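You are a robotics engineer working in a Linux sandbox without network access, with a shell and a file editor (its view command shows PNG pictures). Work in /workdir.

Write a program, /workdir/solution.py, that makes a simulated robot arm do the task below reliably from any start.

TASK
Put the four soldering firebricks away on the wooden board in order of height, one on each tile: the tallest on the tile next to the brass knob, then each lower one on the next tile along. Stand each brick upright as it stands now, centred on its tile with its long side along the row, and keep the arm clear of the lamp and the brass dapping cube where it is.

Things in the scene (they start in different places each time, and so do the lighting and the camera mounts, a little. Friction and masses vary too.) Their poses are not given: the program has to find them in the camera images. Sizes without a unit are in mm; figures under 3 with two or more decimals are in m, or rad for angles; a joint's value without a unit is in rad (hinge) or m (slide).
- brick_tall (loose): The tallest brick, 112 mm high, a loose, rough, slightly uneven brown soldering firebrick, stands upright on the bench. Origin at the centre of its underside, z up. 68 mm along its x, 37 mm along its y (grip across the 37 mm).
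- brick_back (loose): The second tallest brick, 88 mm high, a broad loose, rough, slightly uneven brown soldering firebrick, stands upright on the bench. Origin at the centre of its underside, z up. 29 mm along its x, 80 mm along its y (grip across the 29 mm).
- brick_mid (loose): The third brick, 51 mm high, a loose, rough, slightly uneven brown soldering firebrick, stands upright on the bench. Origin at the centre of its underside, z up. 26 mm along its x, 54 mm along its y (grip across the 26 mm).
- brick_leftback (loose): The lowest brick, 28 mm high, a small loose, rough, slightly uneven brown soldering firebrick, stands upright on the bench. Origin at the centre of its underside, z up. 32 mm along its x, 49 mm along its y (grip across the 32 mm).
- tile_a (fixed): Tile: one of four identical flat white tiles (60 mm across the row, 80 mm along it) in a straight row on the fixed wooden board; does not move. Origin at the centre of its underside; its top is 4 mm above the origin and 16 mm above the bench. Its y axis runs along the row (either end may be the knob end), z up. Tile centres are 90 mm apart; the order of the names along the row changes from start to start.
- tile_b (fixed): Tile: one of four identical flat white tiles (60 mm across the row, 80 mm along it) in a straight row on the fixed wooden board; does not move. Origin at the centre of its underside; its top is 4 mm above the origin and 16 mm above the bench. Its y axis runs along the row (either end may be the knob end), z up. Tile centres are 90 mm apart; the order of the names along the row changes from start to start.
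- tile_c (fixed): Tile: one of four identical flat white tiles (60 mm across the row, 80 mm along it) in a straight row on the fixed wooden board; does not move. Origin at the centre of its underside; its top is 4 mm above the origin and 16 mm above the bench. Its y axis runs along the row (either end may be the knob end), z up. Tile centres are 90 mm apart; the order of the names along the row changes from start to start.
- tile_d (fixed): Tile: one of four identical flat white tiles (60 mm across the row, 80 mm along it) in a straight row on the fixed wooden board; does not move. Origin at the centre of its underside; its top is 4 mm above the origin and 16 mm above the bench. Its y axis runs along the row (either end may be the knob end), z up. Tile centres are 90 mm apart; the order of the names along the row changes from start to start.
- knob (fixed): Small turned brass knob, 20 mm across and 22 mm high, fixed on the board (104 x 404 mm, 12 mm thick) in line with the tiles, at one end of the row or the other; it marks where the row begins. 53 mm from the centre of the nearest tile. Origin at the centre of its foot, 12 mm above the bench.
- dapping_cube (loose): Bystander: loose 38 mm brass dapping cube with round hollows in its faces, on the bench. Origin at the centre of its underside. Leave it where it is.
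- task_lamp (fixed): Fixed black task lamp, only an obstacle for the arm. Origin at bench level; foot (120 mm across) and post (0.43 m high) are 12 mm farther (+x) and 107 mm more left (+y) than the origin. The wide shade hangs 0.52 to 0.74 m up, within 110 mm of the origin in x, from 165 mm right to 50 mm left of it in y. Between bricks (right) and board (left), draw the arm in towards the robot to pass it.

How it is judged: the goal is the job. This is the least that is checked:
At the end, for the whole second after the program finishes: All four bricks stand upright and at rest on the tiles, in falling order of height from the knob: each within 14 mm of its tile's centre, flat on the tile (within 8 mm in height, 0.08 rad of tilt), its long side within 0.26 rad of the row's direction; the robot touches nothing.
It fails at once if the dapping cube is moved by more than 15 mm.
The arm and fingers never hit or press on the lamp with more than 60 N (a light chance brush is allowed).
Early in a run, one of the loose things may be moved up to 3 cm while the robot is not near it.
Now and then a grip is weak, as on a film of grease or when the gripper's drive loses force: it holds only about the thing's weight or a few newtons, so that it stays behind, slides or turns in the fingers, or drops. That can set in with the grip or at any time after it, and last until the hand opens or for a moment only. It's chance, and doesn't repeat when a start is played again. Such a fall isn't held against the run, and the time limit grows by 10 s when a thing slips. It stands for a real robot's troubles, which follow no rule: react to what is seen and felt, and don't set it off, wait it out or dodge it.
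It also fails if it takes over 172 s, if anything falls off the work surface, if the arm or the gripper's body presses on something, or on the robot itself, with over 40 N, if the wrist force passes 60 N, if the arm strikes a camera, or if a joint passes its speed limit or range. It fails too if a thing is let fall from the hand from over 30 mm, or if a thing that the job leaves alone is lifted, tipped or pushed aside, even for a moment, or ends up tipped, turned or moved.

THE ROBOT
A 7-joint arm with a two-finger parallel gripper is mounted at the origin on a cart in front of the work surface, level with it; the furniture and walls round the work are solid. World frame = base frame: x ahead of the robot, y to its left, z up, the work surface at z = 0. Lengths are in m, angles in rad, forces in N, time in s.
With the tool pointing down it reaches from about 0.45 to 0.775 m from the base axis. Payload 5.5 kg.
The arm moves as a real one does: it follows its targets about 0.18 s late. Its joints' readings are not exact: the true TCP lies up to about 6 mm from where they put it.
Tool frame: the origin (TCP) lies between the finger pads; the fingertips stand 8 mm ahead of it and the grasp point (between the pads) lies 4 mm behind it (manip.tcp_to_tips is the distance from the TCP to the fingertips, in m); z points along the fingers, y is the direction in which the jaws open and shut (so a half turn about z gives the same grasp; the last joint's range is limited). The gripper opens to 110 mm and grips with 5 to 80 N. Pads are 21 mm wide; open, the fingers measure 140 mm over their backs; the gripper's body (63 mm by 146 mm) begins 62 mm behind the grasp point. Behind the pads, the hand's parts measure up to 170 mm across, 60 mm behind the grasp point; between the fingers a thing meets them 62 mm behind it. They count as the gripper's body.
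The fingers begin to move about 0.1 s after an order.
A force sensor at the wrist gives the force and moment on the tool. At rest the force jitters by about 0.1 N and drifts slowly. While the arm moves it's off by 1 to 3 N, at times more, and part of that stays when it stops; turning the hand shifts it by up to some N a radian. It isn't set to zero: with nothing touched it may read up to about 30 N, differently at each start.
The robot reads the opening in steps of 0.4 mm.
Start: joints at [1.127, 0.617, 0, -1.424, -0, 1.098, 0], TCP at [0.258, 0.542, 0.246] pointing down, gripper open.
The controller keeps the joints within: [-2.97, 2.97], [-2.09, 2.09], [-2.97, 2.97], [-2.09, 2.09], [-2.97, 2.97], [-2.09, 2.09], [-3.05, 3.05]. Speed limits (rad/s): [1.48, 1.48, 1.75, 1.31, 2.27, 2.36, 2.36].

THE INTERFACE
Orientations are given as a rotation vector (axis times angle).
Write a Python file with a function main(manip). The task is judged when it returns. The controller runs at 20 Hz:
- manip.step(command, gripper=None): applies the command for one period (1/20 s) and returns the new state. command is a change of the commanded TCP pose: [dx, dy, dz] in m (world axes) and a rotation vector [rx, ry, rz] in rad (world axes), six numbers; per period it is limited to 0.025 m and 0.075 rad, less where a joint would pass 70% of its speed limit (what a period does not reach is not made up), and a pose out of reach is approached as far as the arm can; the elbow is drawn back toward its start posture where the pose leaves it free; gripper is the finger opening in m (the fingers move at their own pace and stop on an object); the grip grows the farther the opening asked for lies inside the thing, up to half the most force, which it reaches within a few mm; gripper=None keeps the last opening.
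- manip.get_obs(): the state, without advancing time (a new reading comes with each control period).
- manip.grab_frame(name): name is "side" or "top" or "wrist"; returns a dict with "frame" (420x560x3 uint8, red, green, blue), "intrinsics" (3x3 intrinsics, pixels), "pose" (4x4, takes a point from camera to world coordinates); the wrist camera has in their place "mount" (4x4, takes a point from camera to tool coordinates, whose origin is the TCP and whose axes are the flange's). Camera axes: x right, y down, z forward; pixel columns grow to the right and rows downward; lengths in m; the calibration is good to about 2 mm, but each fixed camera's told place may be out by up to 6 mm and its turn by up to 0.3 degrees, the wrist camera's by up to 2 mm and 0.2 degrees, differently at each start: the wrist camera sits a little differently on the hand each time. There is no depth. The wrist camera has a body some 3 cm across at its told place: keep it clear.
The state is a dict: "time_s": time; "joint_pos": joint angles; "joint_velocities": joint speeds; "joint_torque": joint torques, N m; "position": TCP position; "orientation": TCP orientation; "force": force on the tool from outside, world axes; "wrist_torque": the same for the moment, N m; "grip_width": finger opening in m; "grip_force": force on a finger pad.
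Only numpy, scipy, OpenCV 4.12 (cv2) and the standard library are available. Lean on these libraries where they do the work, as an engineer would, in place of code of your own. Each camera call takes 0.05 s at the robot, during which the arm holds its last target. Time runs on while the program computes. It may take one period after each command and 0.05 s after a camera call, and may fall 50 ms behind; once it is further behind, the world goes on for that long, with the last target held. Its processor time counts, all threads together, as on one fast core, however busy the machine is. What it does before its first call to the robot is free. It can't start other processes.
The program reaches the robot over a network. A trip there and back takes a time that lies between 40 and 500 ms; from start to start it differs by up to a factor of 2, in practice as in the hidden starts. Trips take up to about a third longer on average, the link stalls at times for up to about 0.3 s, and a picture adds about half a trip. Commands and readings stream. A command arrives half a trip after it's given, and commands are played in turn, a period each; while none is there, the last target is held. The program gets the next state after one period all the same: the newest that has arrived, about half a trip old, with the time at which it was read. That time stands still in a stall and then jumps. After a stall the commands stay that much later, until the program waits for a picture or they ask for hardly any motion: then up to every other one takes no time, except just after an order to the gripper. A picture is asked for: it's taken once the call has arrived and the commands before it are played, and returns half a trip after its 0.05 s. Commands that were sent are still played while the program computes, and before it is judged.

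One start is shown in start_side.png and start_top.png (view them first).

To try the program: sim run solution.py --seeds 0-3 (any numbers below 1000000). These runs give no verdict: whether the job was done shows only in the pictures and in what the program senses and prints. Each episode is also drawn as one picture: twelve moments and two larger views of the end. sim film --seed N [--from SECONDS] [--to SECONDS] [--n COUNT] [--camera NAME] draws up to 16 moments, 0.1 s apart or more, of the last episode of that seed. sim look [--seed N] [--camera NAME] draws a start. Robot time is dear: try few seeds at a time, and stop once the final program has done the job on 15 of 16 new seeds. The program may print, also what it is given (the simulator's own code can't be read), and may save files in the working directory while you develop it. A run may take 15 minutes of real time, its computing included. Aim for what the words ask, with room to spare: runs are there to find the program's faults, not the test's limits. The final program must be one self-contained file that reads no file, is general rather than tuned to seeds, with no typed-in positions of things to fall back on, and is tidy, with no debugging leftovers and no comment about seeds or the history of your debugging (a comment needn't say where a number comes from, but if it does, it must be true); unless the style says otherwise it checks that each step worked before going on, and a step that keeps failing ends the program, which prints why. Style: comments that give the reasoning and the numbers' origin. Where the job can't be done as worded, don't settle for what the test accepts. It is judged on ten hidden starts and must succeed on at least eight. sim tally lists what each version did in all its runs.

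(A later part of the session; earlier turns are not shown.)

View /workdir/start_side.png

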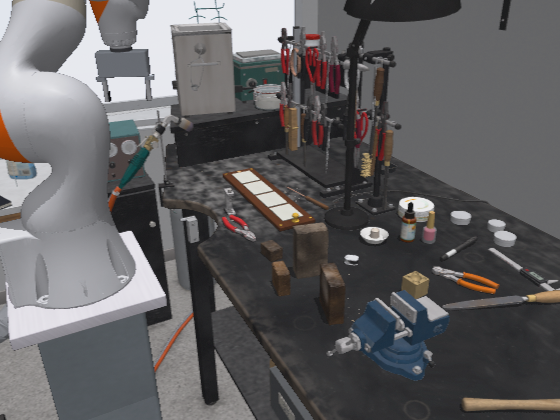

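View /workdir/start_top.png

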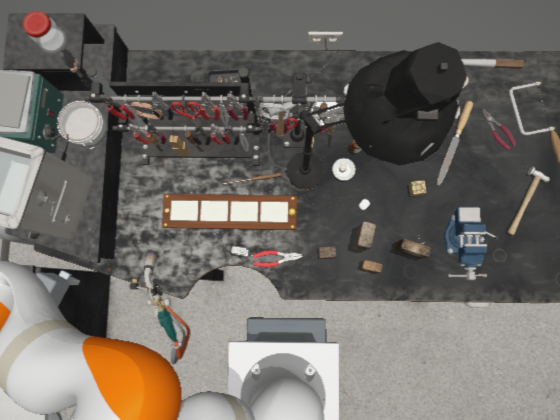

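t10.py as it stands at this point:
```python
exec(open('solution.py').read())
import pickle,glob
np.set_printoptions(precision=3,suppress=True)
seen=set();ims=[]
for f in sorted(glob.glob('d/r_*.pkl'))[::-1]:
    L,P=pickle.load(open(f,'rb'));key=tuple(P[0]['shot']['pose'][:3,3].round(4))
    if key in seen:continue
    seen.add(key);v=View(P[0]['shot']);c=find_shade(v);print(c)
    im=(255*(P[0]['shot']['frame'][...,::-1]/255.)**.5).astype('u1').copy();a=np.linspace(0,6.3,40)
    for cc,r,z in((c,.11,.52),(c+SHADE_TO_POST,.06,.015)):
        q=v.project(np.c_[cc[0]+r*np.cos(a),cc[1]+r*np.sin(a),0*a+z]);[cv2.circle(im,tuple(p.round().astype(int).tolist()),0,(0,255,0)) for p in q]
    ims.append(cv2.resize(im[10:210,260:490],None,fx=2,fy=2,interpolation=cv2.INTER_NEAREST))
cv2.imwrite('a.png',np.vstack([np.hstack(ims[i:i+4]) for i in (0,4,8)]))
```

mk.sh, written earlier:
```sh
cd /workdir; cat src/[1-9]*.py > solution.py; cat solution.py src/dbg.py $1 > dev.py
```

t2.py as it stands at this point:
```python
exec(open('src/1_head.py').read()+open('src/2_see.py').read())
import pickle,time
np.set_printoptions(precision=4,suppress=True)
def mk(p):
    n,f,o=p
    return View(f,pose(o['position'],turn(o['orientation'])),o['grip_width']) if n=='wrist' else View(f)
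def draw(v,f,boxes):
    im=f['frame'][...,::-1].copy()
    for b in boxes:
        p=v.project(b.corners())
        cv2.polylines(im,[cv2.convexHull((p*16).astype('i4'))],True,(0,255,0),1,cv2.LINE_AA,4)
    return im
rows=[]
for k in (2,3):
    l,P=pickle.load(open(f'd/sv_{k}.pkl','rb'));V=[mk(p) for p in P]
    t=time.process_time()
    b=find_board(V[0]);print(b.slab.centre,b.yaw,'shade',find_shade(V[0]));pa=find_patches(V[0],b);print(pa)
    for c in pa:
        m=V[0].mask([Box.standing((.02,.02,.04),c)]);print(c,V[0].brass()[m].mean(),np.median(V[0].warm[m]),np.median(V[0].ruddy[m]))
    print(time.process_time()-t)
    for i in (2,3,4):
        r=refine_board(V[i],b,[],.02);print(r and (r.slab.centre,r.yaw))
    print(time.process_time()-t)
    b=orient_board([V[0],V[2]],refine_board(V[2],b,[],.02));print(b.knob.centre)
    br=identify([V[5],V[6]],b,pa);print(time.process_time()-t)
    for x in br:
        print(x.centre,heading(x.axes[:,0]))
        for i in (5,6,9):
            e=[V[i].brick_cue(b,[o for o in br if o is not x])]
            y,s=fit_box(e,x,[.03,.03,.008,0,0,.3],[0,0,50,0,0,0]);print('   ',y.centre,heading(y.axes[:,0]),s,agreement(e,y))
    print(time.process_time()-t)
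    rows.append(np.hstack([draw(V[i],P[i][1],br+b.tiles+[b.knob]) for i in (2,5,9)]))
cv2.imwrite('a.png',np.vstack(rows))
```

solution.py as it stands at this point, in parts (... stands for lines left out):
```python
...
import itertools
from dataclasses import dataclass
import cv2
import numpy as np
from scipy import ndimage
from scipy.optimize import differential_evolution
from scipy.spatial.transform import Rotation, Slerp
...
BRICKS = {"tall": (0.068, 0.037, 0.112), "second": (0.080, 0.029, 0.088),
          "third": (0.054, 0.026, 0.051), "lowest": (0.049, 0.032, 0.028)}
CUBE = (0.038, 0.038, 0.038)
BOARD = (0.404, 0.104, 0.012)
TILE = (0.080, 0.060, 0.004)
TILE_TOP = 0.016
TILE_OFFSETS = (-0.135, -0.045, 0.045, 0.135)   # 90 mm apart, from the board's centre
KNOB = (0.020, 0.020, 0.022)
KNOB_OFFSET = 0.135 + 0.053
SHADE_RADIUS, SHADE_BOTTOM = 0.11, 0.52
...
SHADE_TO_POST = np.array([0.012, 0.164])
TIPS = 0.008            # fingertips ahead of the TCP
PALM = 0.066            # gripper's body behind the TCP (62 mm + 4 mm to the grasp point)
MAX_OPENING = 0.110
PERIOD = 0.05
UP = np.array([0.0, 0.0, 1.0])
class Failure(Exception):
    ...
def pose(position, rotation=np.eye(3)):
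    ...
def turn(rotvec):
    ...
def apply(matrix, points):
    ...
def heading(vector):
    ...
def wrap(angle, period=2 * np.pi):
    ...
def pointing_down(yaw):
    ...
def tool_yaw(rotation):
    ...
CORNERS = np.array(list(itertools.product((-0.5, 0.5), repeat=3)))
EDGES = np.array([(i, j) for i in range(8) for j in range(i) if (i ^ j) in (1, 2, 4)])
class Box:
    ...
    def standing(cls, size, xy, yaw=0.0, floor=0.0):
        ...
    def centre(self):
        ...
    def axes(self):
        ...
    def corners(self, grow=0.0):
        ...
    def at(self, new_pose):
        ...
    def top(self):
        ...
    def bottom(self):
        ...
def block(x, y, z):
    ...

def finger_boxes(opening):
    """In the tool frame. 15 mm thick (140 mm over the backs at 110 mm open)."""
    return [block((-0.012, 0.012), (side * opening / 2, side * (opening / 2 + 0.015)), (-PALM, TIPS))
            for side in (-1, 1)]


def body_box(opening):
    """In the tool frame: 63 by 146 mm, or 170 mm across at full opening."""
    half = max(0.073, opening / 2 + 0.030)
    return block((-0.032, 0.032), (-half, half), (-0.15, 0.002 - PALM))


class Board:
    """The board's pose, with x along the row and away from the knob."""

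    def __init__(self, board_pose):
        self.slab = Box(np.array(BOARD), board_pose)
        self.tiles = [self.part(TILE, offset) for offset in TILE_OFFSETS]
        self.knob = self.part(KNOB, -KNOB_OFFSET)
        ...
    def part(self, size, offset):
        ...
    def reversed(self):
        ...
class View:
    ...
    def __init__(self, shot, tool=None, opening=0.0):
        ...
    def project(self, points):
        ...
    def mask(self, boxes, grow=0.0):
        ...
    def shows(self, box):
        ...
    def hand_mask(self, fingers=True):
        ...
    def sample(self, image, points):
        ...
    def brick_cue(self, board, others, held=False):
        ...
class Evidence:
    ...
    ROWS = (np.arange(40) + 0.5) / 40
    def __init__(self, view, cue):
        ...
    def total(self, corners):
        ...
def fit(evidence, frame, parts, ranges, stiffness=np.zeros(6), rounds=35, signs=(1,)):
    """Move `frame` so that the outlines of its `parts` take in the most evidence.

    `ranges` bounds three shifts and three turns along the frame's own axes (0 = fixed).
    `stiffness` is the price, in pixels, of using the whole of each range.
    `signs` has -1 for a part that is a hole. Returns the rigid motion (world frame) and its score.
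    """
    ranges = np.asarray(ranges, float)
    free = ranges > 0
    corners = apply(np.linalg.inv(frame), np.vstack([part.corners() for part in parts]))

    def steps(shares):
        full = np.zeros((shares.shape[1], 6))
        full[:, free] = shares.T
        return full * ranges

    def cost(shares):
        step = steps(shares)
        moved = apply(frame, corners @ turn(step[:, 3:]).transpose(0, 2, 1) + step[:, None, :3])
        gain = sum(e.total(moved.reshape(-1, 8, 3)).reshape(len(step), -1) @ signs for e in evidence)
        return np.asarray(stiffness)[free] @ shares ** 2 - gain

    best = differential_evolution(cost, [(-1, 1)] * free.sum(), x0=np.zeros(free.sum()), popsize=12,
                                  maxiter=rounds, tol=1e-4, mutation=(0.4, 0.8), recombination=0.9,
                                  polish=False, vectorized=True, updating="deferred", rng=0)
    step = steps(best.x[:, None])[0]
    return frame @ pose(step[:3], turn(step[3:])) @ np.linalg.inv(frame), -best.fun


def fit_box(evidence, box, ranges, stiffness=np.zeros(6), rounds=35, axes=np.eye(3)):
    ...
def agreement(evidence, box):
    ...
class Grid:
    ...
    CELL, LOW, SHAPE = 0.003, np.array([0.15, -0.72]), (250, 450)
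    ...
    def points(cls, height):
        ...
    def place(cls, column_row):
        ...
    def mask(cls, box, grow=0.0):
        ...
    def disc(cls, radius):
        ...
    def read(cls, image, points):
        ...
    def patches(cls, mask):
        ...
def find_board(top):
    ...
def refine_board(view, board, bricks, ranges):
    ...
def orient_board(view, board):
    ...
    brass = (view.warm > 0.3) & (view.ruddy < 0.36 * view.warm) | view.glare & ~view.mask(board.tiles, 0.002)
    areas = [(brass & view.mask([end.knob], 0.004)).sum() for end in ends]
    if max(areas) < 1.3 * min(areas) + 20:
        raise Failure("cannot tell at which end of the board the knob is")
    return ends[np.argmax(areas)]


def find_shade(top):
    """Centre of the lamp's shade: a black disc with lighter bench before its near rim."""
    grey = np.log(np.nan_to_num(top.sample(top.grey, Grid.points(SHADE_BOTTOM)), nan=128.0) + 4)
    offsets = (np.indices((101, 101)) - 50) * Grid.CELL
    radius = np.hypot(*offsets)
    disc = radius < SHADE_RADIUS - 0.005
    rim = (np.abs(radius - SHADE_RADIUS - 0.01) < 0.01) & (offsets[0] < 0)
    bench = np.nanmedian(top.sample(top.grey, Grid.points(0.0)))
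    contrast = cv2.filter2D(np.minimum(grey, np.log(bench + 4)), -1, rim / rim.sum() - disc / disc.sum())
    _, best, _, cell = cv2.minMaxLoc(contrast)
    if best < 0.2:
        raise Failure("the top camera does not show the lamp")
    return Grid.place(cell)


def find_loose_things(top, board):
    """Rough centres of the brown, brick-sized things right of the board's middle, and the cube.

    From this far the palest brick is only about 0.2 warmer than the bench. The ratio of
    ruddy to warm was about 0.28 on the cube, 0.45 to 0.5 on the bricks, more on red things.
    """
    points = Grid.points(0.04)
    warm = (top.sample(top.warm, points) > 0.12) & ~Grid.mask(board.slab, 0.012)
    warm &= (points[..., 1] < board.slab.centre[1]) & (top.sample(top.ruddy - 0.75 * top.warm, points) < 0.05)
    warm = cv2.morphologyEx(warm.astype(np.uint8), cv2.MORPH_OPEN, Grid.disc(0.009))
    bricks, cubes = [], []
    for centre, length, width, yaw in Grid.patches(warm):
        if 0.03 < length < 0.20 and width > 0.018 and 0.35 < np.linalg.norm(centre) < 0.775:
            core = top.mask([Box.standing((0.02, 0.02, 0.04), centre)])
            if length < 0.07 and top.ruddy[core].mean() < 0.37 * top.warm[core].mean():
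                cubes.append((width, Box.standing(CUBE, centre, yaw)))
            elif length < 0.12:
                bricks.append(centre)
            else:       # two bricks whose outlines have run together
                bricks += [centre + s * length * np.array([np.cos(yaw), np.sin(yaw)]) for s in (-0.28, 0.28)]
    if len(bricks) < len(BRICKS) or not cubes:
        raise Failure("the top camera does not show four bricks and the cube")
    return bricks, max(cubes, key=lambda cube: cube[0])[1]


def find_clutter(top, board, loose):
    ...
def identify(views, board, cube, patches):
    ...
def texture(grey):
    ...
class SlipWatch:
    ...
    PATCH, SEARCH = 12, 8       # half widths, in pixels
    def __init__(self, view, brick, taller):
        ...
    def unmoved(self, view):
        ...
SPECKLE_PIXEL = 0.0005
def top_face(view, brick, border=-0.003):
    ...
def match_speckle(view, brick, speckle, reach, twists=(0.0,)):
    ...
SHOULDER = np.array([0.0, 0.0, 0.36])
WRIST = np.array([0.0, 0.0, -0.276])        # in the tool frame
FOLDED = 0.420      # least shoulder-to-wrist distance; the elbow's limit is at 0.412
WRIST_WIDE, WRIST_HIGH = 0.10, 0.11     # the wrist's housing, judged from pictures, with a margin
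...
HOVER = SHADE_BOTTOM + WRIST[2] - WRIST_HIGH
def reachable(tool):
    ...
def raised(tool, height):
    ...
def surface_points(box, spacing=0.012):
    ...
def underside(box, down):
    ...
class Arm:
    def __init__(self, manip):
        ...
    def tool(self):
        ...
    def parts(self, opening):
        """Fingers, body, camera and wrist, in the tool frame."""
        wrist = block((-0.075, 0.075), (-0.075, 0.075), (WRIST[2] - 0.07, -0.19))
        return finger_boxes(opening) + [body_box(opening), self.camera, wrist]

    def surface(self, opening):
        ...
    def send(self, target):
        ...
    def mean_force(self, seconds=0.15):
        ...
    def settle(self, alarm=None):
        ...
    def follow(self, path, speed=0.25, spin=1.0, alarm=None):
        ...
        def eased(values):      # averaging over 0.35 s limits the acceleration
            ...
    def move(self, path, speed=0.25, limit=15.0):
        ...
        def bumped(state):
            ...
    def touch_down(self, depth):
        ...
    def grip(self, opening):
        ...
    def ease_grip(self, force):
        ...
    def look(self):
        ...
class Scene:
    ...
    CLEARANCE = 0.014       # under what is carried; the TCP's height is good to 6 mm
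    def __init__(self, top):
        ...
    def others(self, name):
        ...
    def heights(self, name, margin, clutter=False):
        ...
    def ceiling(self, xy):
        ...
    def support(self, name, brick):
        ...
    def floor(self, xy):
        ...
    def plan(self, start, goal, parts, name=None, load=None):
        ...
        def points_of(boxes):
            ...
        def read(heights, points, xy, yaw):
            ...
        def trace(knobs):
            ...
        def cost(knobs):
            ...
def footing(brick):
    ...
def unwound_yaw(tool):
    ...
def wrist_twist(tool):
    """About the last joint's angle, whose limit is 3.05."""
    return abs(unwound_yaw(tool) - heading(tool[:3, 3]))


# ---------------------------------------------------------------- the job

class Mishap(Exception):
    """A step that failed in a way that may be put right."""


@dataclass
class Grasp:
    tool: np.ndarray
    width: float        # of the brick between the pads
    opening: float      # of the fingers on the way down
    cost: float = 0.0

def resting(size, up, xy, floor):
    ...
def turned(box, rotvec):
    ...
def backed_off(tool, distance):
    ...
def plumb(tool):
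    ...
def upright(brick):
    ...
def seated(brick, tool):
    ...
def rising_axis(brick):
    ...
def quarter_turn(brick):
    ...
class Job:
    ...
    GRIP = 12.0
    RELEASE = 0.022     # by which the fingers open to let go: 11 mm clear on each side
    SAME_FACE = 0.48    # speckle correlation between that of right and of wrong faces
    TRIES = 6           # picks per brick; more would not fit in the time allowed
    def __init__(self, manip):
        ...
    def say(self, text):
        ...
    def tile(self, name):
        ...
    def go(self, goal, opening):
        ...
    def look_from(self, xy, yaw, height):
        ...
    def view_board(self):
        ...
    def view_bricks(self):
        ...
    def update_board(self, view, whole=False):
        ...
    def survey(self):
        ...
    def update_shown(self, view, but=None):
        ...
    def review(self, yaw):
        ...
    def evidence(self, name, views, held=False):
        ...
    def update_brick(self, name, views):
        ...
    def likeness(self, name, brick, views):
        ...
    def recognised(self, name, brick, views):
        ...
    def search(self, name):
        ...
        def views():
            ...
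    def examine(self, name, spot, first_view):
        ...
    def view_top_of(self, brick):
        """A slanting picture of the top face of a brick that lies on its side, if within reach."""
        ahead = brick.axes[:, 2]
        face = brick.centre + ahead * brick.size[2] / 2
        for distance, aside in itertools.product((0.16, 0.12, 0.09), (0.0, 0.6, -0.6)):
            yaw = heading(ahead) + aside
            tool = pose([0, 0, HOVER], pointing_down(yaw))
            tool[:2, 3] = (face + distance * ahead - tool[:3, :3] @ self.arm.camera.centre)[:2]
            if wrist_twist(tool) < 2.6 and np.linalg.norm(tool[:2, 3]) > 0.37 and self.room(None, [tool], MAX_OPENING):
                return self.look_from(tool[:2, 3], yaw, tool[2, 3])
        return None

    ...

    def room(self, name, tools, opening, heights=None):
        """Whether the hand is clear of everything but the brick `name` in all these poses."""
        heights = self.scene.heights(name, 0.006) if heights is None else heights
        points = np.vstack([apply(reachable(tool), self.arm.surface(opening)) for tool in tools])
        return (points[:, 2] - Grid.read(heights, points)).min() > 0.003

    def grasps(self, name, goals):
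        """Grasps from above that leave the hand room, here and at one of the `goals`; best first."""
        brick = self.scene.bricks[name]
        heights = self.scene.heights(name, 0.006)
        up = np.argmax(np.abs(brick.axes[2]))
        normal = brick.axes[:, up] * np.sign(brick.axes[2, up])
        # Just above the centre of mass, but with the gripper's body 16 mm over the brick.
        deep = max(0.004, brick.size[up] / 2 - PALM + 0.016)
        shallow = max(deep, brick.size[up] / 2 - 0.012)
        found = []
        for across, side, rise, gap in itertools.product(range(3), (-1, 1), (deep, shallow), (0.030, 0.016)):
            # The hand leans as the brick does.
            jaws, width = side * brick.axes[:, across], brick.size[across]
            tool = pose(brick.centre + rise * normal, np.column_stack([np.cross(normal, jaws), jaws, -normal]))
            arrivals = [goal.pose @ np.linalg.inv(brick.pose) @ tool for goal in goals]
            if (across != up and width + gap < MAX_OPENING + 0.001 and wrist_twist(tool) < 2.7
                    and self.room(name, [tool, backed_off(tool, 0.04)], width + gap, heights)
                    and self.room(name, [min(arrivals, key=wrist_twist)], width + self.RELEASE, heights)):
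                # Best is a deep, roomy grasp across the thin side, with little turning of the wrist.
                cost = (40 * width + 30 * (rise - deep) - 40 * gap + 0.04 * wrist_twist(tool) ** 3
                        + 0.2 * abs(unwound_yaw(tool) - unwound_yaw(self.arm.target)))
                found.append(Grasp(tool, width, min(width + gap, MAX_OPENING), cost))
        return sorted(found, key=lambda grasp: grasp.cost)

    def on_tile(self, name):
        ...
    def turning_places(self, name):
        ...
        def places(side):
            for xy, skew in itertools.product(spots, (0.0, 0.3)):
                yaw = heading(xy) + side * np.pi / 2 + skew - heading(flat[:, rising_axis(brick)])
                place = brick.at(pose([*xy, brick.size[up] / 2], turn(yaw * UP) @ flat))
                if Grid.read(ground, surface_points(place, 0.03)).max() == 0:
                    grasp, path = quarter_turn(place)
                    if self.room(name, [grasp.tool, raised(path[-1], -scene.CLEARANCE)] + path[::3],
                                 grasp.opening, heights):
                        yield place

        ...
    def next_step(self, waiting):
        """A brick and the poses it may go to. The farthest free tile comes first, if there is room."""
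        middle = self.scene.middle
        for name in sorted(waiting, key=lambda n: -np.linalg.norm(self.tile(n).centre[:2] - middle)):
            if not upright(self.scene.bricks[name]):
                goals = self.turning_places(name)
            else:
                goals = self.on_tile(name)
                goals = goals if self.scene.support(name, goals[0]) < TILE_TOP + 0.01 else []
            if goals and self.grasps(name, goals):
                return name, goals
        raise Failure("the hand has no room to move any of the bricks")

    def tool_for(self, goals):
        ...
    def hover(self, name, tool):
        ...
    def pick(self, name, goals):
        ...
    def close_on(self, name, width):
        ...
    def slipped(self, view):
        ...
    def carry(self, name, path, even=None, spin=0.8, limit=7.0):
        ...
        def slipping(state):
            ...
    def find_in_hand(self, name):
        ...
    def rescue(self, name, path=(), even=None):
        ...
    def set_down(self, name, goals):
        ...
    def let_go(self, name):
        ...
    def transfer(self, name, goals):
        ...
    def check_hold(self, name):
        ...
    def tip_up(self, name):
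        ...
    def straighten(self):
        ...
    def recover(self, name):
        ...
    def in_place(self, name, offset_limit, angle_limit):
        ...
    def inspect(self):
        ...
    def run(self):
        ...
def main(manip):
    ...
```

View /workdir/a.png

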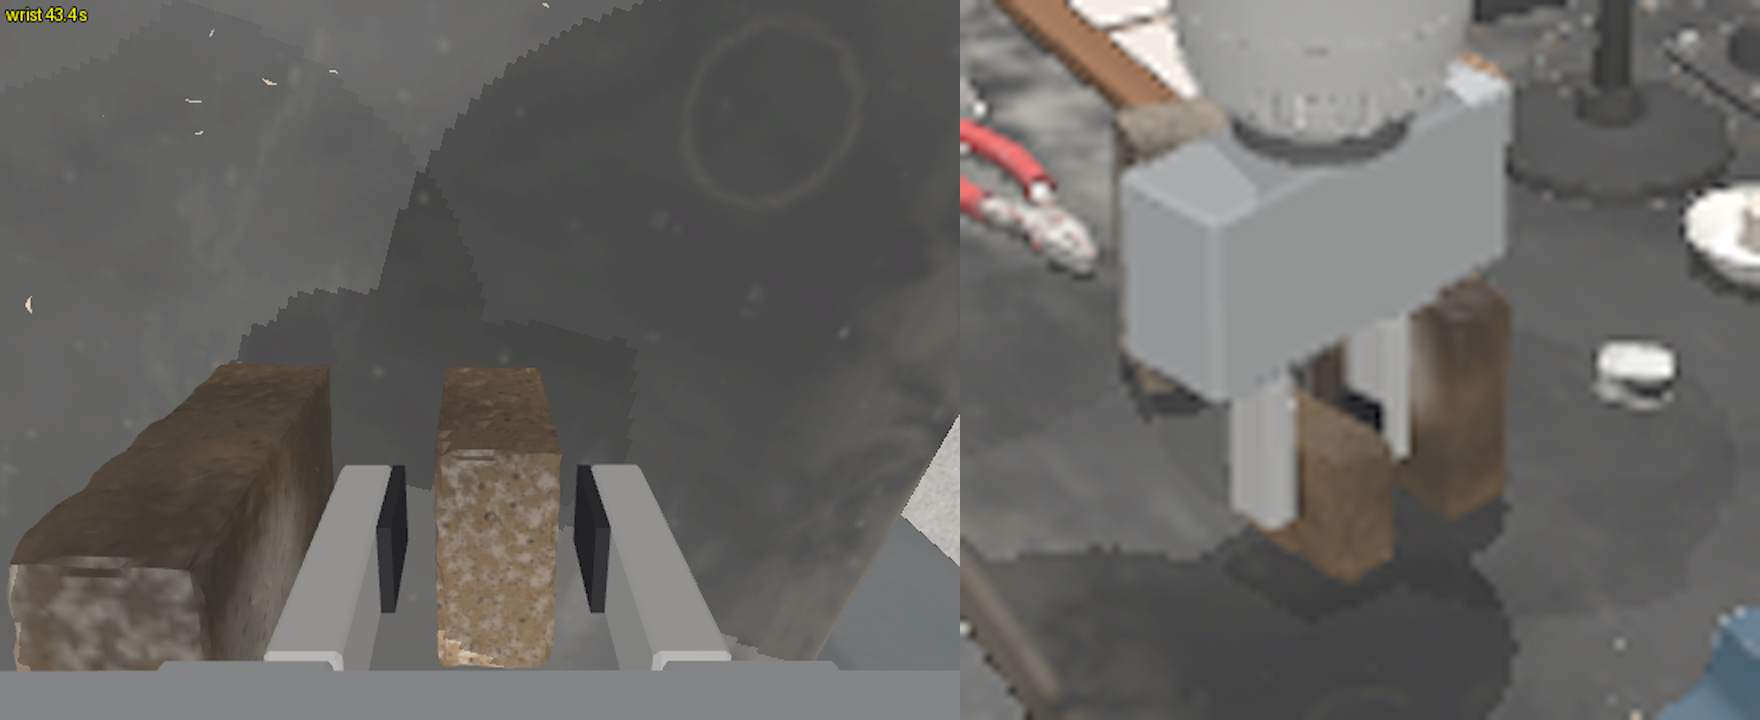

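```bash
cd /workdir; python3 - <<'E'
def sub(s,a,b,n=1):
    assert s.count(a)>=1,a
    return s.replace(a,b)
s=open('src/2_see.py').read()
a=s.index('def find_shade');b=s.index('def find_loose')
s=s[:a]+'''def find_shade(top):
    """Centre of the lamp's shade: a disc that is black throughout, with lighter things round it.

    Anything bright inside the disc counts in full against it, which tells it from a shadow.
    Its far side, which the lamp's cap covers, is left out.
    """
    grey = np.log(np.nan_to_num(top.sample(top.grey, Grid.points(SHADE_BOTTOM)), nan=128.0) + 4)
    offsets = (np.indices((101, 101)) - 50) * Grid.CELL
    radius, near = np.hypot(*offsets), offsets[0] < 0.04
    inner = (radius < SHADE_RADIUS - 0.003) & (radius > 0.07) & near
    outer = (np.abs(radius - SHADE_RADIUS - 0.01) < 0.008) & near
    ceiling = np.log(1.5 * np.nanmedian(top.sample(top.grey, Grid.points(0.0))))
    contrast = (cv2.filter2D(np.minimum(grey, ceiling), -1, outer / outer.sum())
                - cv2.filter2D(grey, -1, inner / inner.sum()))
    _, best, _, cell = cv2.minMaxLoc(contrast)
    if best < 0.2:
        raise Failure("the top camera does not show the lamp")
    return Grid.place(cell)


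'''+s[b:]
s=sub(s,'''    best = differential_evolution(cost, [(-1, 1)] * free.sum(), x0=np.zeros(free.sum()), popsize=12,
                                  maxiter=rounds, tol=1e-4, mutation=(0.4, 0.8), recombination=0.9,
                                  polish=False,''','''    # Start from the best of a wide scatter, lest the search settle astride two things.
    count = free.sum()
    scatter = np.vstack([np.zeros(count), np.random.default_rng(0).uniform(-1, 1, (250 * count, count))])
    best = differential_evolution(cost, [(-1, 1)] * count, init=scatter[np.argsort(cost(scatter.T))[:12 * count]],
                                  maxiter=rounds, tol=1e-4, mutation=(0.4, 0.8), recombination=0.9,
                                  polish=False,''')
open('src/2_see.py','w').write(s)
E
sh mk.sh src/x.py; sed -i 's/print(c)$/print(c,end=" ")/' t10.py; python3 t10.py; echo; python3 - <<'E'
exec(open('/workdir/solution.py').read())
import pickle,time
np.set_printoptions(precision=3,suppress=True)
L,P=pickle.load(open('/workdir/d/r_21944399.pkl','rb'));s=Scene(View(P[0]['shot']));rng=np.random.default_rng(0)
for k in range(6):
    V=[View(p['shot'],p['tool'],.11) for p in P[2+k%2*2:4+k%2*2]];t=time.process_time()
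    r=identify(V,s.board,s.cube,[p+rng.uniform(-.015,.015,2) for p in s.patches]);print([(b.centre[:2],round(float(wrap(heading(b.axes[:,0]),np.pi)),2)) for b in r.values()],round(time.process_time()-t,2))
E
sim run dev.py --seeds 114
```

```text
[ 0.648 -0.237] [ 0.648 -0.234] [ 0.66  -0.231] [ 0.654 -0.231] [ 0.66  -0.228] [ 0.657 -0.225] [ 0.654 -0.234] [ 0.651 -0.228] [ 0.657 -0.231] [ 0.657 -0.225] [ 0.654 -0.234] [ 0.651 -0.234] [ 0.651 -0.225] [ 0.657 -0.237] [ 0.66  -0.234] 
[(array([ 0.423, -0.133]), -0.13), (array([ 0.453, -0.238]), -1.32), (array([ 0.399, -0.267]), -1.3), (array([ 0.423, -0.358]), 1.22)] 1.07
[(array([ 0.423, -0.133]), -0.15), (array([ 0.453, -0.238]), -1.32), (array([ 0.399, -0.267]), -1.3), (array([ 0.423, -0.359]), 1.21)] 1.13
[(array([ 0.423, -0.133]), -0.13), (array([ 0.453, -0.238]), -1.32), (array([ 0.399, -0.267]), -1.3), (array([ 0.423, -0.358]), 1.22)] 1.13
[(array([ 0.423, -0.133]), -0.15), (array([ 0.453, -0.238]), -1.33), (array([ 0.399, -0.267]), -1.3), (array([ 0.423, -0.359]), 1.21)] 1.17
[(array([ 0.423, -0.133]), -0.13), (array([ 0.453, -0.238]), -1.32), (array([ 0.399, -0.267]), -1.3), (array([ 0.423, -0.358]), 1.22)] 1.16
[(array([ 0.423, -0.133]), -0.14), (array([ 0.453, -0.238]), -1.33), (array([ 0.399, -0.267]), -1.3), (array([ 0.423, -0.359]), 1.21)] 1.18
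seed 114: stopped at 40.03 s: the force at the wrist passed 60 N (40.03 s, 1.43 s of it while the program computed)
  peaks (forces smoothed over 0.04 s; joint_speed as a share of its limit): {'wrist_N': 62.88, 'joint_speed': 0.38}
  printed:
          board (array([0.5265, 0.1458, 0.0057]), np.float64(1.603))
    {'tall': (array([ 0.4233, -0.1331,  0.056 ]), np.float64(-0.13)), 'second': (array([ 0.4533, -0.2382,  0.044 ]), np.float64(-1.32)), 'third': (array([ 0.3992, -0.2666,  0.0255]), np.float64(-1.3)), 'lowest': (array([ 0.4234, -0.3584,  0.014 ]), np.float64(1.21))}
          carry lowest underside max 102 uneven 0 xmax 0.522 w 32
      32.5 s  lowest brick: 0.1 mm off its tile's centre, 0.00 rad off the row
    {'tall': (array([ 0.4227, -0.1329,  0.056 ]), np.float64(-0.14)), 'second': (array([ 0.4535, -0.2382,  0.044 ]), np.float64(-1.34)), 'third': (array([ 0.3993, -0.2666,  0.0255]), np.float64(-1.3)), 'lowest': (array([0.5206, 0.2807, 0.03  ]), np.float64(1.6))}
    saved d/r_21961816.pkl
seed 114 drawn, picture: /workdir/pics/film_53_114.png
1 run
```

```bash
cd /workdir; python3 - <<'E'
exec(open('/workdir/solution.py').read())
import pickle,time
np.set_printoptions(precision=4,suppress=True)
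L,P=pickle.load(open('/workdir/d/r_21961816.pkl','rb'))
for o in L[-10:]:print('%.2f'%o['time_s'],o['position'],o['force'].round(1),o['wrist_torque'].round(2),o['grip_width'],o['cmd'][:3])
print('target z',L[0]['position'][2]+sum(o['cmd'][2] for o in L))
T=pose(L[-1]['position'],turn(L[-1]['orientation']))
for s,p,r in P[-1]['boxes']:
    c=apply(np.linalg.inv(T),Box(s,p).corners());print(s,round(r,2),(c[c[:,2]<c[:,2].mean()]*1e3).round(0).tolist())
E
```

```text
39.50 [ 0.3991 -0.2675  0.0743] [1.4 0.5 1.7] [-0.05  0.03  0.03] 0.042069 [ 0.     0.    -0.004]
39.54 [ 0.3991 -0.2675  0.0709] [0.9 1.6 2. ] [-0.06  0.02  0.  ] 0.042069 [ 0.     0.    -0.004]
39.60 [ 0.3991 -0.2675  0.0663] [0.9 1.2 2.2] [-0.06  0.01  0.01] 0.042069 [ 0.     0.    -0.004]
39.65 [ 0.3991 -0.2675  0.0623] [0.4 0.8 1.3] [-0.07  0.    0.01] 0.042069 [ 0.      0.     -0.0036]
39.70 [ 0.3991 -0.2675  0.0583] [0.9 0.4 1.3] [-0.06  0.02  0.02] 0.042069 [ 0.      0.     -0.0031]
39.73 [ 0.3991 -0.2675  0.0556] [ 1.2 -0.1  2. ] [-0.06  0.02  0.02] 0.042069 [ 0.      0.     -0.0025]
39.80 [ 0.3991 -0.2675  0.0503] [-0.4  0.5  2.4] [-0.06  0.01  0.02] 0.042069 [ 0.      0.     -0.0019]
39.84 [ 0.3991 -0.2675  0.0471] [-0.1  0.8  3.1] [-0.07  0.02  0.02] 0.042069 [ 0.      0.     -0.0013]
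39.89 [ 0.3991 -0.2675  0.0435] [-0.   0.6  2.8] [-0.06  0.01  0.01] 0.042069 [ 0.      0.     -0.0008]
39.95 [ 0.3991 -0.2675  0.0396] [-0.4  0.4  1.8] [-0.07  0.01  0.01] 0.042069 [ 0.      0.     -0.0002]
target z 0.029504029140176358
[0.054 0.026 0.051] 0.95 [[27.0, -13.0, -11.0], [27.0, 13.0, -11.0], [-27.0, -13.0, -11.0], [-27.0, 13.0, -11.0]]
[0.054 0.026 0.051] 0.79 [[28.0, -14.0, -11.0], [28.0, 12.0, -11.0], [-26.0, -14.0, -11.0], [-26.0, 12.0, -11.0]]
```

```bash
cd /workdir; python3 - <<'E'
def sub(s,a,b,n=1):
    assert s.count(a)>=1,a
    return s.replace(a,b)
s=open('src/1_head.py').read()
a=s.index('def body_box');b=s.index('class Board')
s=s[:a]+'''def slides_box(opening):
    """The fingers' slides, 170 mm across at full opening; measured to begin 54 mm behind the TCP."""
    half = opening / 2 + 0.030
    return block((-0.018, 0.018), (-half, half), (-0.08, -0.052))


'''+s[b:]
open('src/1_head.py','w').write(s)
s=open('src/3_move.py').read()
s=sub(s,'''"""Fingers, body, camera and wrist, in the tool frame."""
''','''"""The two fingers, their slides, body, camera and wrist, in the tool frame."""
        body = block((-0.032, 0.032), (-0.073, 0.073), (-0.15, 0.002 - PALM))
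''')
s=sub(s,"[body_box(opening), self.camera, wrist]","[slides_box(opening), body, self.camera, wrist]")
open('src/3_move.py','w').write(s)
s=open('src/4_job.py').read()
s=sub(s,'''    cost: float = 0.0
''','''    roomy: bool = True  # clear of the neighbours by 9 mm, not just by 6 mm
    cost: float = 0.0
''')
a=s.index('    def room(');b=s.index('    def grasps')
s=s[:a]+'''    def room(self, heights, tools, opening):
        """Whether the hand is clear of the `heights` in all these poses.

        Things standing on the bench or the board get 8 mm, for the TCP's error of 6 mm
        and their uneven tops; the fingertips have to go nearer to the ground than that.
        """
        points = np.vstack([apply(reachable(tool), self.arm.surface(opening)) for tool in tools])
        under = Grid.read(heights, points)
        return (points[:, 2] - under > np.where(under > TILE_TOP + 0.008, 0.008, 0.003)).all()

'''+s[b:]
s=sub(s,'''        heights = self.scene.heights(name, 0.006)
        up =''','''        tight, wide = self.scene.heights(name, 0.006), self.scene.heights(name, 0.009)
        up =''')
a=s.index('            arrivals = ');b=s.index('        return sorted(found')
s=s[:a]+'''            if across == up or width + gap > MAX_OPENING + 0.001 or wrist_twist(tool) > 2.7:
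                continue
            approach = [tool, backed_off(tool, 0.04)]
            arrival = min((goal.pose @ np.linalg.inv(brick.pose) @ tool for goal in goals), key=wrist_twist)
            if self.room(tight, approach, width + gap) and self.room(tight, [arrival], width + self.RELEASE):
                # Best is a deep, roomy grasp across the thin side, with little turning of the wrist.
                roomy = self.room(wide, approach, width + gap)
                cost = (40 * width + 30 * (rise - deep) - 40 * gap + 1.5 * (not roomy) + 0.04 * wrist_twist(tool) ** 3
                        + 0.2 * abs(unwound_yaw(tool) - unwound_yaw(self.arm.target)))
                found.append(Grasp(tool, width, min(width + gap, MAX_OPENING), roomy, cost))
'''+s[b:]
s=sub(s,'''self.room(name, [grasp.tool, raised(path[-1], -scene.CLEARANCE)] + path[::3],
                                 grasp.opening, heights):''','''self.room(heights, [grasp.tool, raised(path[-1], -scene.CLEARANCE)] + path[::3], grasp.opening):''')
s=sub(s,'''        face = brick.centre + ahead * brick.size[2] / 2
''','''        face = brick.centre + ahead * brick.size[2] / 2
        heights = self.scene.heights(None, 0.012)
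''')
s=sub(s,'''            if wrist_twist(tool) < 2.6 and np.linalg.norm(tool[:2, 3]) > 0.37 and self.room(None, [tool], MAX_OPENING):''','''            if (wrist_twist(tool) < 2.6 and np.linalg.norm(tool[:2, 3]) > 0.37
                    and self.room(heights, [tool], MAX_OPENING)):''')
s=sub(s,'''        middle = self.scene.middle
        for name in''','''        middle, cramped = self.scene.middle, []
        for name in''')
s=sub(s,'''            if goals and self.grasps(name, goals):
                return name, goals
        raise Failure("the hand has no room to move any of the bricks")
''','''            grasps = self.grasps(name, goals) if goals else []
            if any(grasp.roomy for grasp in grasps):
                return name, goals
            if grasps:
                cramped.append((name, goals))
        if not cramped:
            raise Failure("the hand has no room to move any of the bricks")
        return cramped[0]
''')
open('src/4_job.py','w').write(s)
E
sh mk.sh; awk 'length>120' solution.py; cat > t11.py <<'E'
exec(open('solution.py').read())
import pickle,glob,time
np.set_printoptions(precision=3,suppress=True)
# offline: plan the whole job on recorded starts, with one brick shoved 30 mm and all turned a little
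seen=set();rng=np.random.default_rng(1);n=0
for f in sorted(glob.glob('d/r_*.pkl'))[::-1]:
    L,P=pickle.load(open(f,'rb'));key=tuple(P[0]['shot']['pose'][:3,3].round(4))
    if key in seen:continue
    seen.add(key)
    class Mm:
        def grab_frame(s,n):return P[0]['shot'] if n=='top' else P[1]['shot']
        def get_obs(s):return L[0]
    j=Job(Mm());s=j.scene;v=View(P[1]['shot'],P[1]['tool'],.11);j.update_board(v,True)
    b0=identify([View(p['shot'],p['tool'],.11) for p in P[2:4]],s.board,s.cube,s.patches);out=[]
    for k in range(4):
        s.board=s.board.reversed();s.bricks=dict(b0)
        if k>1:
            while 1:
                m=rng.choice(list(BRICKS));a=rng.uniform(0,7);c=b0[m].at(pose(b0[m].centre+.03*np.array([np.cos(a),np.sin(a),0]),b0[m].axes))
                if not any((Grid.mask(c,.004)&Grid.mask(o)).any() for q,o in b0.items() if q!=m):break
            s.bricks[m]=c
        j.arm.target=P[3]['tool'];w=list(BRICKS);o=''
        try:
            while w:
                m,goals=j.next_step(w);w.remove(m);g=j.grasps(m,goals)[0];j.arm.target=reachable(g.tool);j.held=seated(s.bricks[m],j.arm.target)
                goal=j.tool_for(goals);p,e=s.plan(raised(j.arm.target,.014),goal,j.arm.parts(g.width),m,j.held)
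                o+='%s%s%s%d '%(m[:2],'x'*int(g.width>.04),'!'*(not g.roomy),1e3*max(j.held.at(t@j.held.pose).bottom() for t in p))
                s.bricks[m]=j.held.at(goal@j.held.pose);j.arm.target=goal
        except Failure as x:o+='FAIL '+str(x)
        out.append(o)
    print(f[4:12],' | '.join(out),flush=True)
E
python3 t11.py
```

```text
21961816 ta30 se30 th29 lo30  | lo91 thx101 se47 ta47  | ta30 se30 th29 lo30  | lo91 se47 th118 ta47 
21942179 ta42 se31 th31 lo31  | lo49 th49 se49 ta49  | ta42 se31 th31 lo32  | lo50 th49 se49 ta49 
21866872 ta101 se31 th31 lo31  | lo101 th49 se49 ta49  | ta64 se31 th31 lo31  | lo101 th49 se49 ta49 
21848115 ta101 se31 th31 lo31  | lo49 th49 se49 ta49  | ta64 se31 th31 lo31  | lo49 th49 se49 ta49 
21812653 ta64 se31 th31 lo31  | lo64 th31 se49 ta49  | ta64 se31 th31 lo31  | lo64 th31 se49 ta49 
21811334 ta31 se31 th31 lo31  | lo56 thx104 se49 ta49  | ta31 se31 th31 lo31  | lo56 thx49 se51 ta49 
21809779 ta50 se31 th31 lo31  | lo49 th31 se49 ta50  | ta50 se31 th42 lo31  | lo49 th32 se49 ta50 
21808830 ta42 se42 th31 lo31  | th31 se49 lox118 ta49  | ta42 se42 th31 lo31  | th31 se49 lox118 ta49 
21797838 ta31 se31 th31 lo31  | lox101 th51 se49 ta50  | ta31 se31 th31 lo31  | lo101 th51 se49 ta50 
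21762147 ta30 se30 th30 lo30  | lo56 th30 se30 ta48  | ta30 se30 th30 lo30  | lo48 th30 sex36 ta48 
21753424 ta30 se42 th29 lo30  | lo47 thx30 se47 ta47  | ta30 se30 th29 lo30  | lo47 se47 ta47 th142 
21752257 ta30 se30 th30 lo30  | lox64 th48 se48 ta48  | ta30 se30 th30 lo30  | th48 se48 ta48 lo142 
21728314 ta30 se30 th30 lo30  | lo48 thx48 se48 ta48  | ta30 se30 th30 lo30  | lo48 se64 ta50 th142 
21710365 ta42 se30 th30 lo30  | lo48 th30 se48 ta48  | ta42 se30 th30 lo30  | lo48 th30 se48 ta48 
21621344 ta30 se30 th30 lo30  | lo54 th48 se48 ta49  | ta49 se30 th30 lo30  | lo64 th32 se48 ta49
```

```bash
cd /workdir; md5sum solution.py; cat > sum.py <<'E'
import re,sys
for blk in sys.stdin.read().split('seed ')[1:]:
    L=blk.splitlines();off=[l for l in L if 'off its' in l]
    if 'drawn' not in L[0]:print('seed','\n'.join(l for l in L if 'off its' not in l and 'printed' not in l), [re.search(r'([\d.]+) mm',l)[1] for l in off] or '')
E
sim run solution.py --seeds 110 | python3 sum.py; sim run solution.py --seeds 114 | python3 sum.py; sim run solution.py --seeds 200-205 | tee g1.txt | python3 sum.py
```

```text
7b13f796c586e971f788d7f5024ca5b0  solution.py
seed 110: ran (95.59 s, 3.38 s of it while the program computed)
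  peaks (forces smoothed over 0.04 s; joint_speed as a share of its limit): {'wrist_N': 23.11, 'joint_speed': 0.36}
      94.0 s  all four bricks stand on their tiles ['0.9', '2.3', '0.0', '0.5', '3.7', '3.1', '2.9', '2.9']
seed 114: ran (112.18 s, 3.28 s of it while the program computed)
  peaks (forces smoothed over 0.04 s; joint_speed as a share of its limit): {'wrist_N': 26.28, 'joint_speed': 0.45}
      43.2 s  third brick: the grip does not come to its force
     110.6 s  all four bricks stand on their tiles ['0.1', '0.8', '0.7', '0.7', '2.2', '1.6', '0.2', '0.6']
seed 200: ran (93.6 s, 3.64 s of it while the program computed)
  peaks (forces smoothed over 0.04 s; joint_speed as a share of its limit): {'wrist_N': 26.09, 'joint_speed': 0.46}
      92.0 s  all four bricks stand on their tiles ['0.7', '2.6', '1.4', '0.7', '1.6', '3.1', '1.2', '0.7']
seed 201: ran (109.57 s, 3.82 s of it while the program computed)
  peaks (forces smoothed over 0.04 s; joint_speed as a share of its limit): {'wrist_N': 27.65, 'joint_speed': 0.47}
     108.0 s  all four bricks stand on their tiles ['1.5', '0.5', '0.4', '1.1', '0.1', '1.7', '1.7', '1.1']
seed 202: ran (92.87 s, 3.82 s of it while the program computed)
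  peaks (forces smoothed over 0.04 s; joint_speed as a share of its limit): {'wrist_N': 23.19, 'joint_speed': 0.47}
      91.3 s  all four bricks stand on their tiles ['1.1', '3.1', '1.7', '1.4', '3.7', '3.5', '1.8', '2.1']
seed 203: ran (99.17 s, 4.03 s of it while the program computed)
  peaks (forces smoothed over 0.04 s; joint_speed as a share of its limit): {'wrist_N': 24.36, 'joint_speed': 0.37}
      97.6 s  all four bricks stand on their tiles ['0.5', '1.9', '0.6', '0.5', '0.3', '2.2', '0.7', '0.8']
seed 204: ran (108.39 s, 3.98 s of it while the program computed)
  peaks (forces smoothed over 0.04 s; joint_speed as a share of its limit): {'wrist_N': 26.67, 'joint_speed': 0.35}
      62.2 s  third brick: the grip does not come to its force
     106.8 s  all four bricks stand on their tiles ['0.8', '0.8', '0.6', '0.5', '1.1', '0.8', '0.4', '0.7']
seed 205: ran (103.98 s, 4.27 s of it while the program computed)
  peaks (forces smoothed over 0.04 s; joint_speed as a share of its limit): {'wrist_N': 21.39, 'joint_speed': 0.46}
      38.3 s  third brick: the grip does not come to its force
     102.4 s  all four bricks stand on their tiles ['1.3', '1.5', '1.7', '1.2', '1.6', '2.2', '1.6', '1.1']
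```

```bash
cd /workdir; sim run solution.py --seeds 206-215 | tee g2.txt | python3 sum.py; python3 - <<'E'
import glob,cv2,numpy as np
ims=[cv2.imread(glob.glob(f'/workdir/pics/film_*_{s}.png')[0]) for s in range(200,216)]
t=[np.hstack([cv2.resize(i[500:600,1000:1090],None,fx=2,fy=2,interpolation=cv2.INTER_CUBIC),cv2.resize(i[675:900,:600],(533,200),interpolation=cv2.INTER_AREA)]) for i in ims];t+=[t[0]*0]*2
cv2.imwrite('/workdir/a.png',(255*(np.vstack([np.hstack(t[k:k+3]) for k in range(0,18,3)])/255.)**.7).astype('u1'))
E
sim tally | tail -3; md5sum solution.py
```

View /workdir/a.png

```text
seed 206: ran (95.81 s, 3.87 s of it while the program computed)
  peaks (forces smoothed over 0.04 s; joint_speed as a share of its limit): {'wrist_N': 25.8, 'joint_speed': 0.38}
      94.2 s  all four bricks stand on their tiles ['0.9', '0.5', '0.1', '0.2', '0.9', '0.8', '0.3', '0.9']
seed 207: ran (100.75 s, 3.9 s of it while the program computed)
  peaks (forces smoothed over 0.04 s; joint_speed as a share of its limit): {'wrist_N': 19.6, 'joint_speed': 0.46}
      99.2 s  all four bricks stand on their tiles ['2.0', '1.8', '1.6', '1.2', '1.5', '2.4', '2.1', '2.2']
seed 208: ran (104.04 s, 3.6 s of it while the program computed)
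  peaks (forces smoothed over 0.04 s; joint_speed as a share of its limit): {'wrist_N': 24.95, 'joint_speed': 0.47}
     102.5 s  all four bricks stand on their tiles ['1.3', '0.8', '1.0', '0.2', '2.5', '3.3', '1.7', '1.3']
seed 209: ran (102.3 s, 3.6 s of it while the program computed)
  peaks (forces smoothed over 0.04 s; joint_speed as a share of its limit): {'wrist_N': 23.59, 'joint_speed': 0.47}
     100.8 s  all four bricks stand on their tiles ['0.7', '0.7', '0.3', '0.5', '2.3', '1.3', '0.7', '1.1']
seed 210: ran (102.69 s, 3.73 s of it while the program computed)
  peaks (forces smoothed over 0.04 s; joint_speed as a share of its limit): {'wrist_N': 23.01, 'joint_speed': 0.37}
     101.1 s  all four bricks stand on their tiles ['1.0', '1.3', '2.0', '1.5', '4.1', '1.3', '1.0', '2.5']
seed 211: ran (98.1 s, 3.45 s of it while the program computed)
  peaks (forces smoothed over 0.04 s; joint_speed as a share of its limit): {'wrist_N': 27.11, 'joint_speed': 0.47}
      96.6 s  all four bricks stand on their tiles ['0.9', '3.0', '1.0', '0.6', '1.1', '3.1', '1.5', '1.9']
seed 212: ran (99.76 s, 3.57 s of it while the program computed)
  peaks (forces smoothed over 0.04 s; joint_speed as a share of its limit): {'wrist_N': 26.03, 'joint_speed': 0.48}
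      98.2 s  all four bricks stand on their tiles ['1.7', '1.2', '0.7', '0.8', '4.0', '2.6', '2.2', '2.3']
seed 213: ran (96.4 s, 3.52 s of it while the program computed)
  peaks (forces smoothed over 0.04 s; joint_speed as a share of its limit): {'wrist_N': 22.04, 'joint_speed': 0.37}
      94.8 s  all four bricks stand on their tiles ['0.6', '2.4', '0.7', '0.4', '1.8', '2.4', '2.3', '2.3']
seed 214: ran (97.18 s, 3.62 s of it while the program computed)
  peaks (forces smoothed over 0.04 s; joint_speed as a share of its limit): {'wrist_N': 23.97, 'joint_speed': 0.46}
      95.6 s  all four bricks stand on their tiles ['0.5', '0.9', '0.3', '0.8', '2.5', '1.0', '1.6', '1.1']
seed 215: ran (96.37 s, 3.35 s of it while the program computed)
  peaks (forces smoothed over 0.04 s; joint_speed as a share of its limit): {'wrist_N': 26.27, 'joint_speed': 0.36}
      94.8 s  all four bricks stand on their tiles ['0.4', '0.4', '0.1', '0.5', '0.6', '0.1', '0.5', '0.5']
version 20, dev.py: 2 runs, on seeds 110,114; peak wrist force 21 N, highest fall 0 mm, largest shift of a thing to be left alone 0 mm
version 21, dev.py: 1 runs, on seeds 114; peak wrist force 63 N, highest fall 0 mm, largest shift of a thing to be left alone 0 mm
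version 22, solution.py as it stands: 18 runs, on seeds 110,114,200-215; peak wrist force 28 N, highest fall 0 mm, largest shift of a thing to be left alone 0 mm
7b13f796c586e971f788d7f5024ca5b0  solution.py
```

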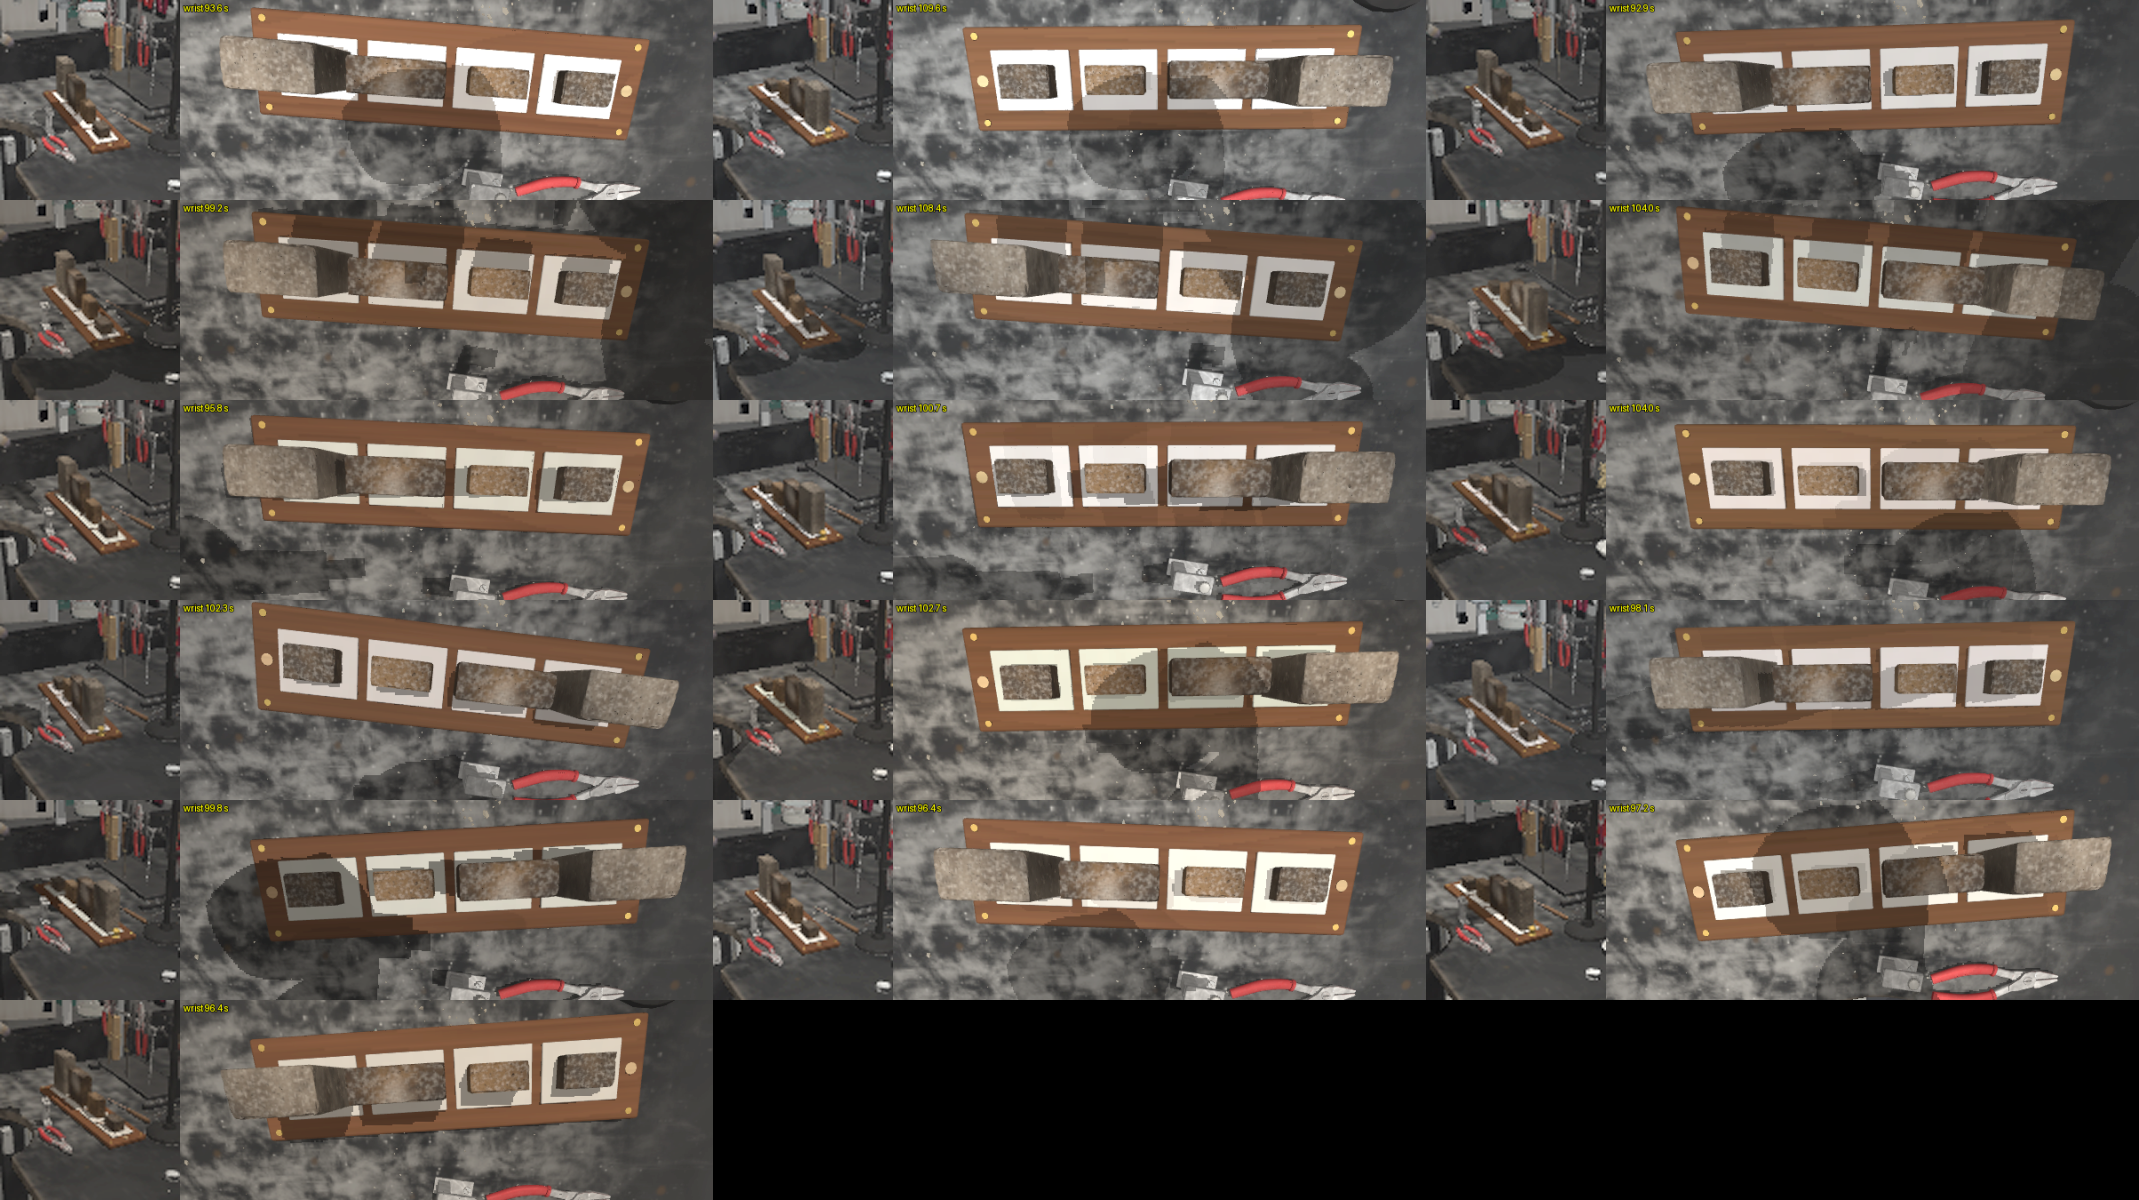

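```bash
cd /workdir; python3 - <<'E'
exec(open('solution.py').read())
import pickle
L,P=pickle.load(open('d/r_21866872.pkl','rb'))
class Mm:
    def grab_frame(s,n):return P[0]['shot'] if n=='top' else P[1]['shot']
    def get_obs(s):return L[0]
j=Job(Mm());s=j.scene;j.arm.target=P[3]['tool'];j.look_from=lambda *a:'view'
for n in BRICKS:
    for up in (0,1):
        s.bricks={n:resting(BRICKS[n],up,(.46,-.22),0)}
        m,g=j.next_step([n]);print(n,up,len(g),len(j.grasps(n,g)),j.view_top_of(s.bricks[n]))
E
grep -n -i "seed\|debug\|pickle\|open(" solution.py; grep -c "print(" solution.py; md5sum solution.py
```

```text
tall 0 2 8 view
tall 1 2 8 view
second 0 2 12 view
second 1 2 12 view
third 0 2 16 view
third 1 2 16 view
lowest 0 2 16 view
lowest 1 2 16 view
2
7b13f796c586e971f788d7f5024ca5b0  solution.py
```

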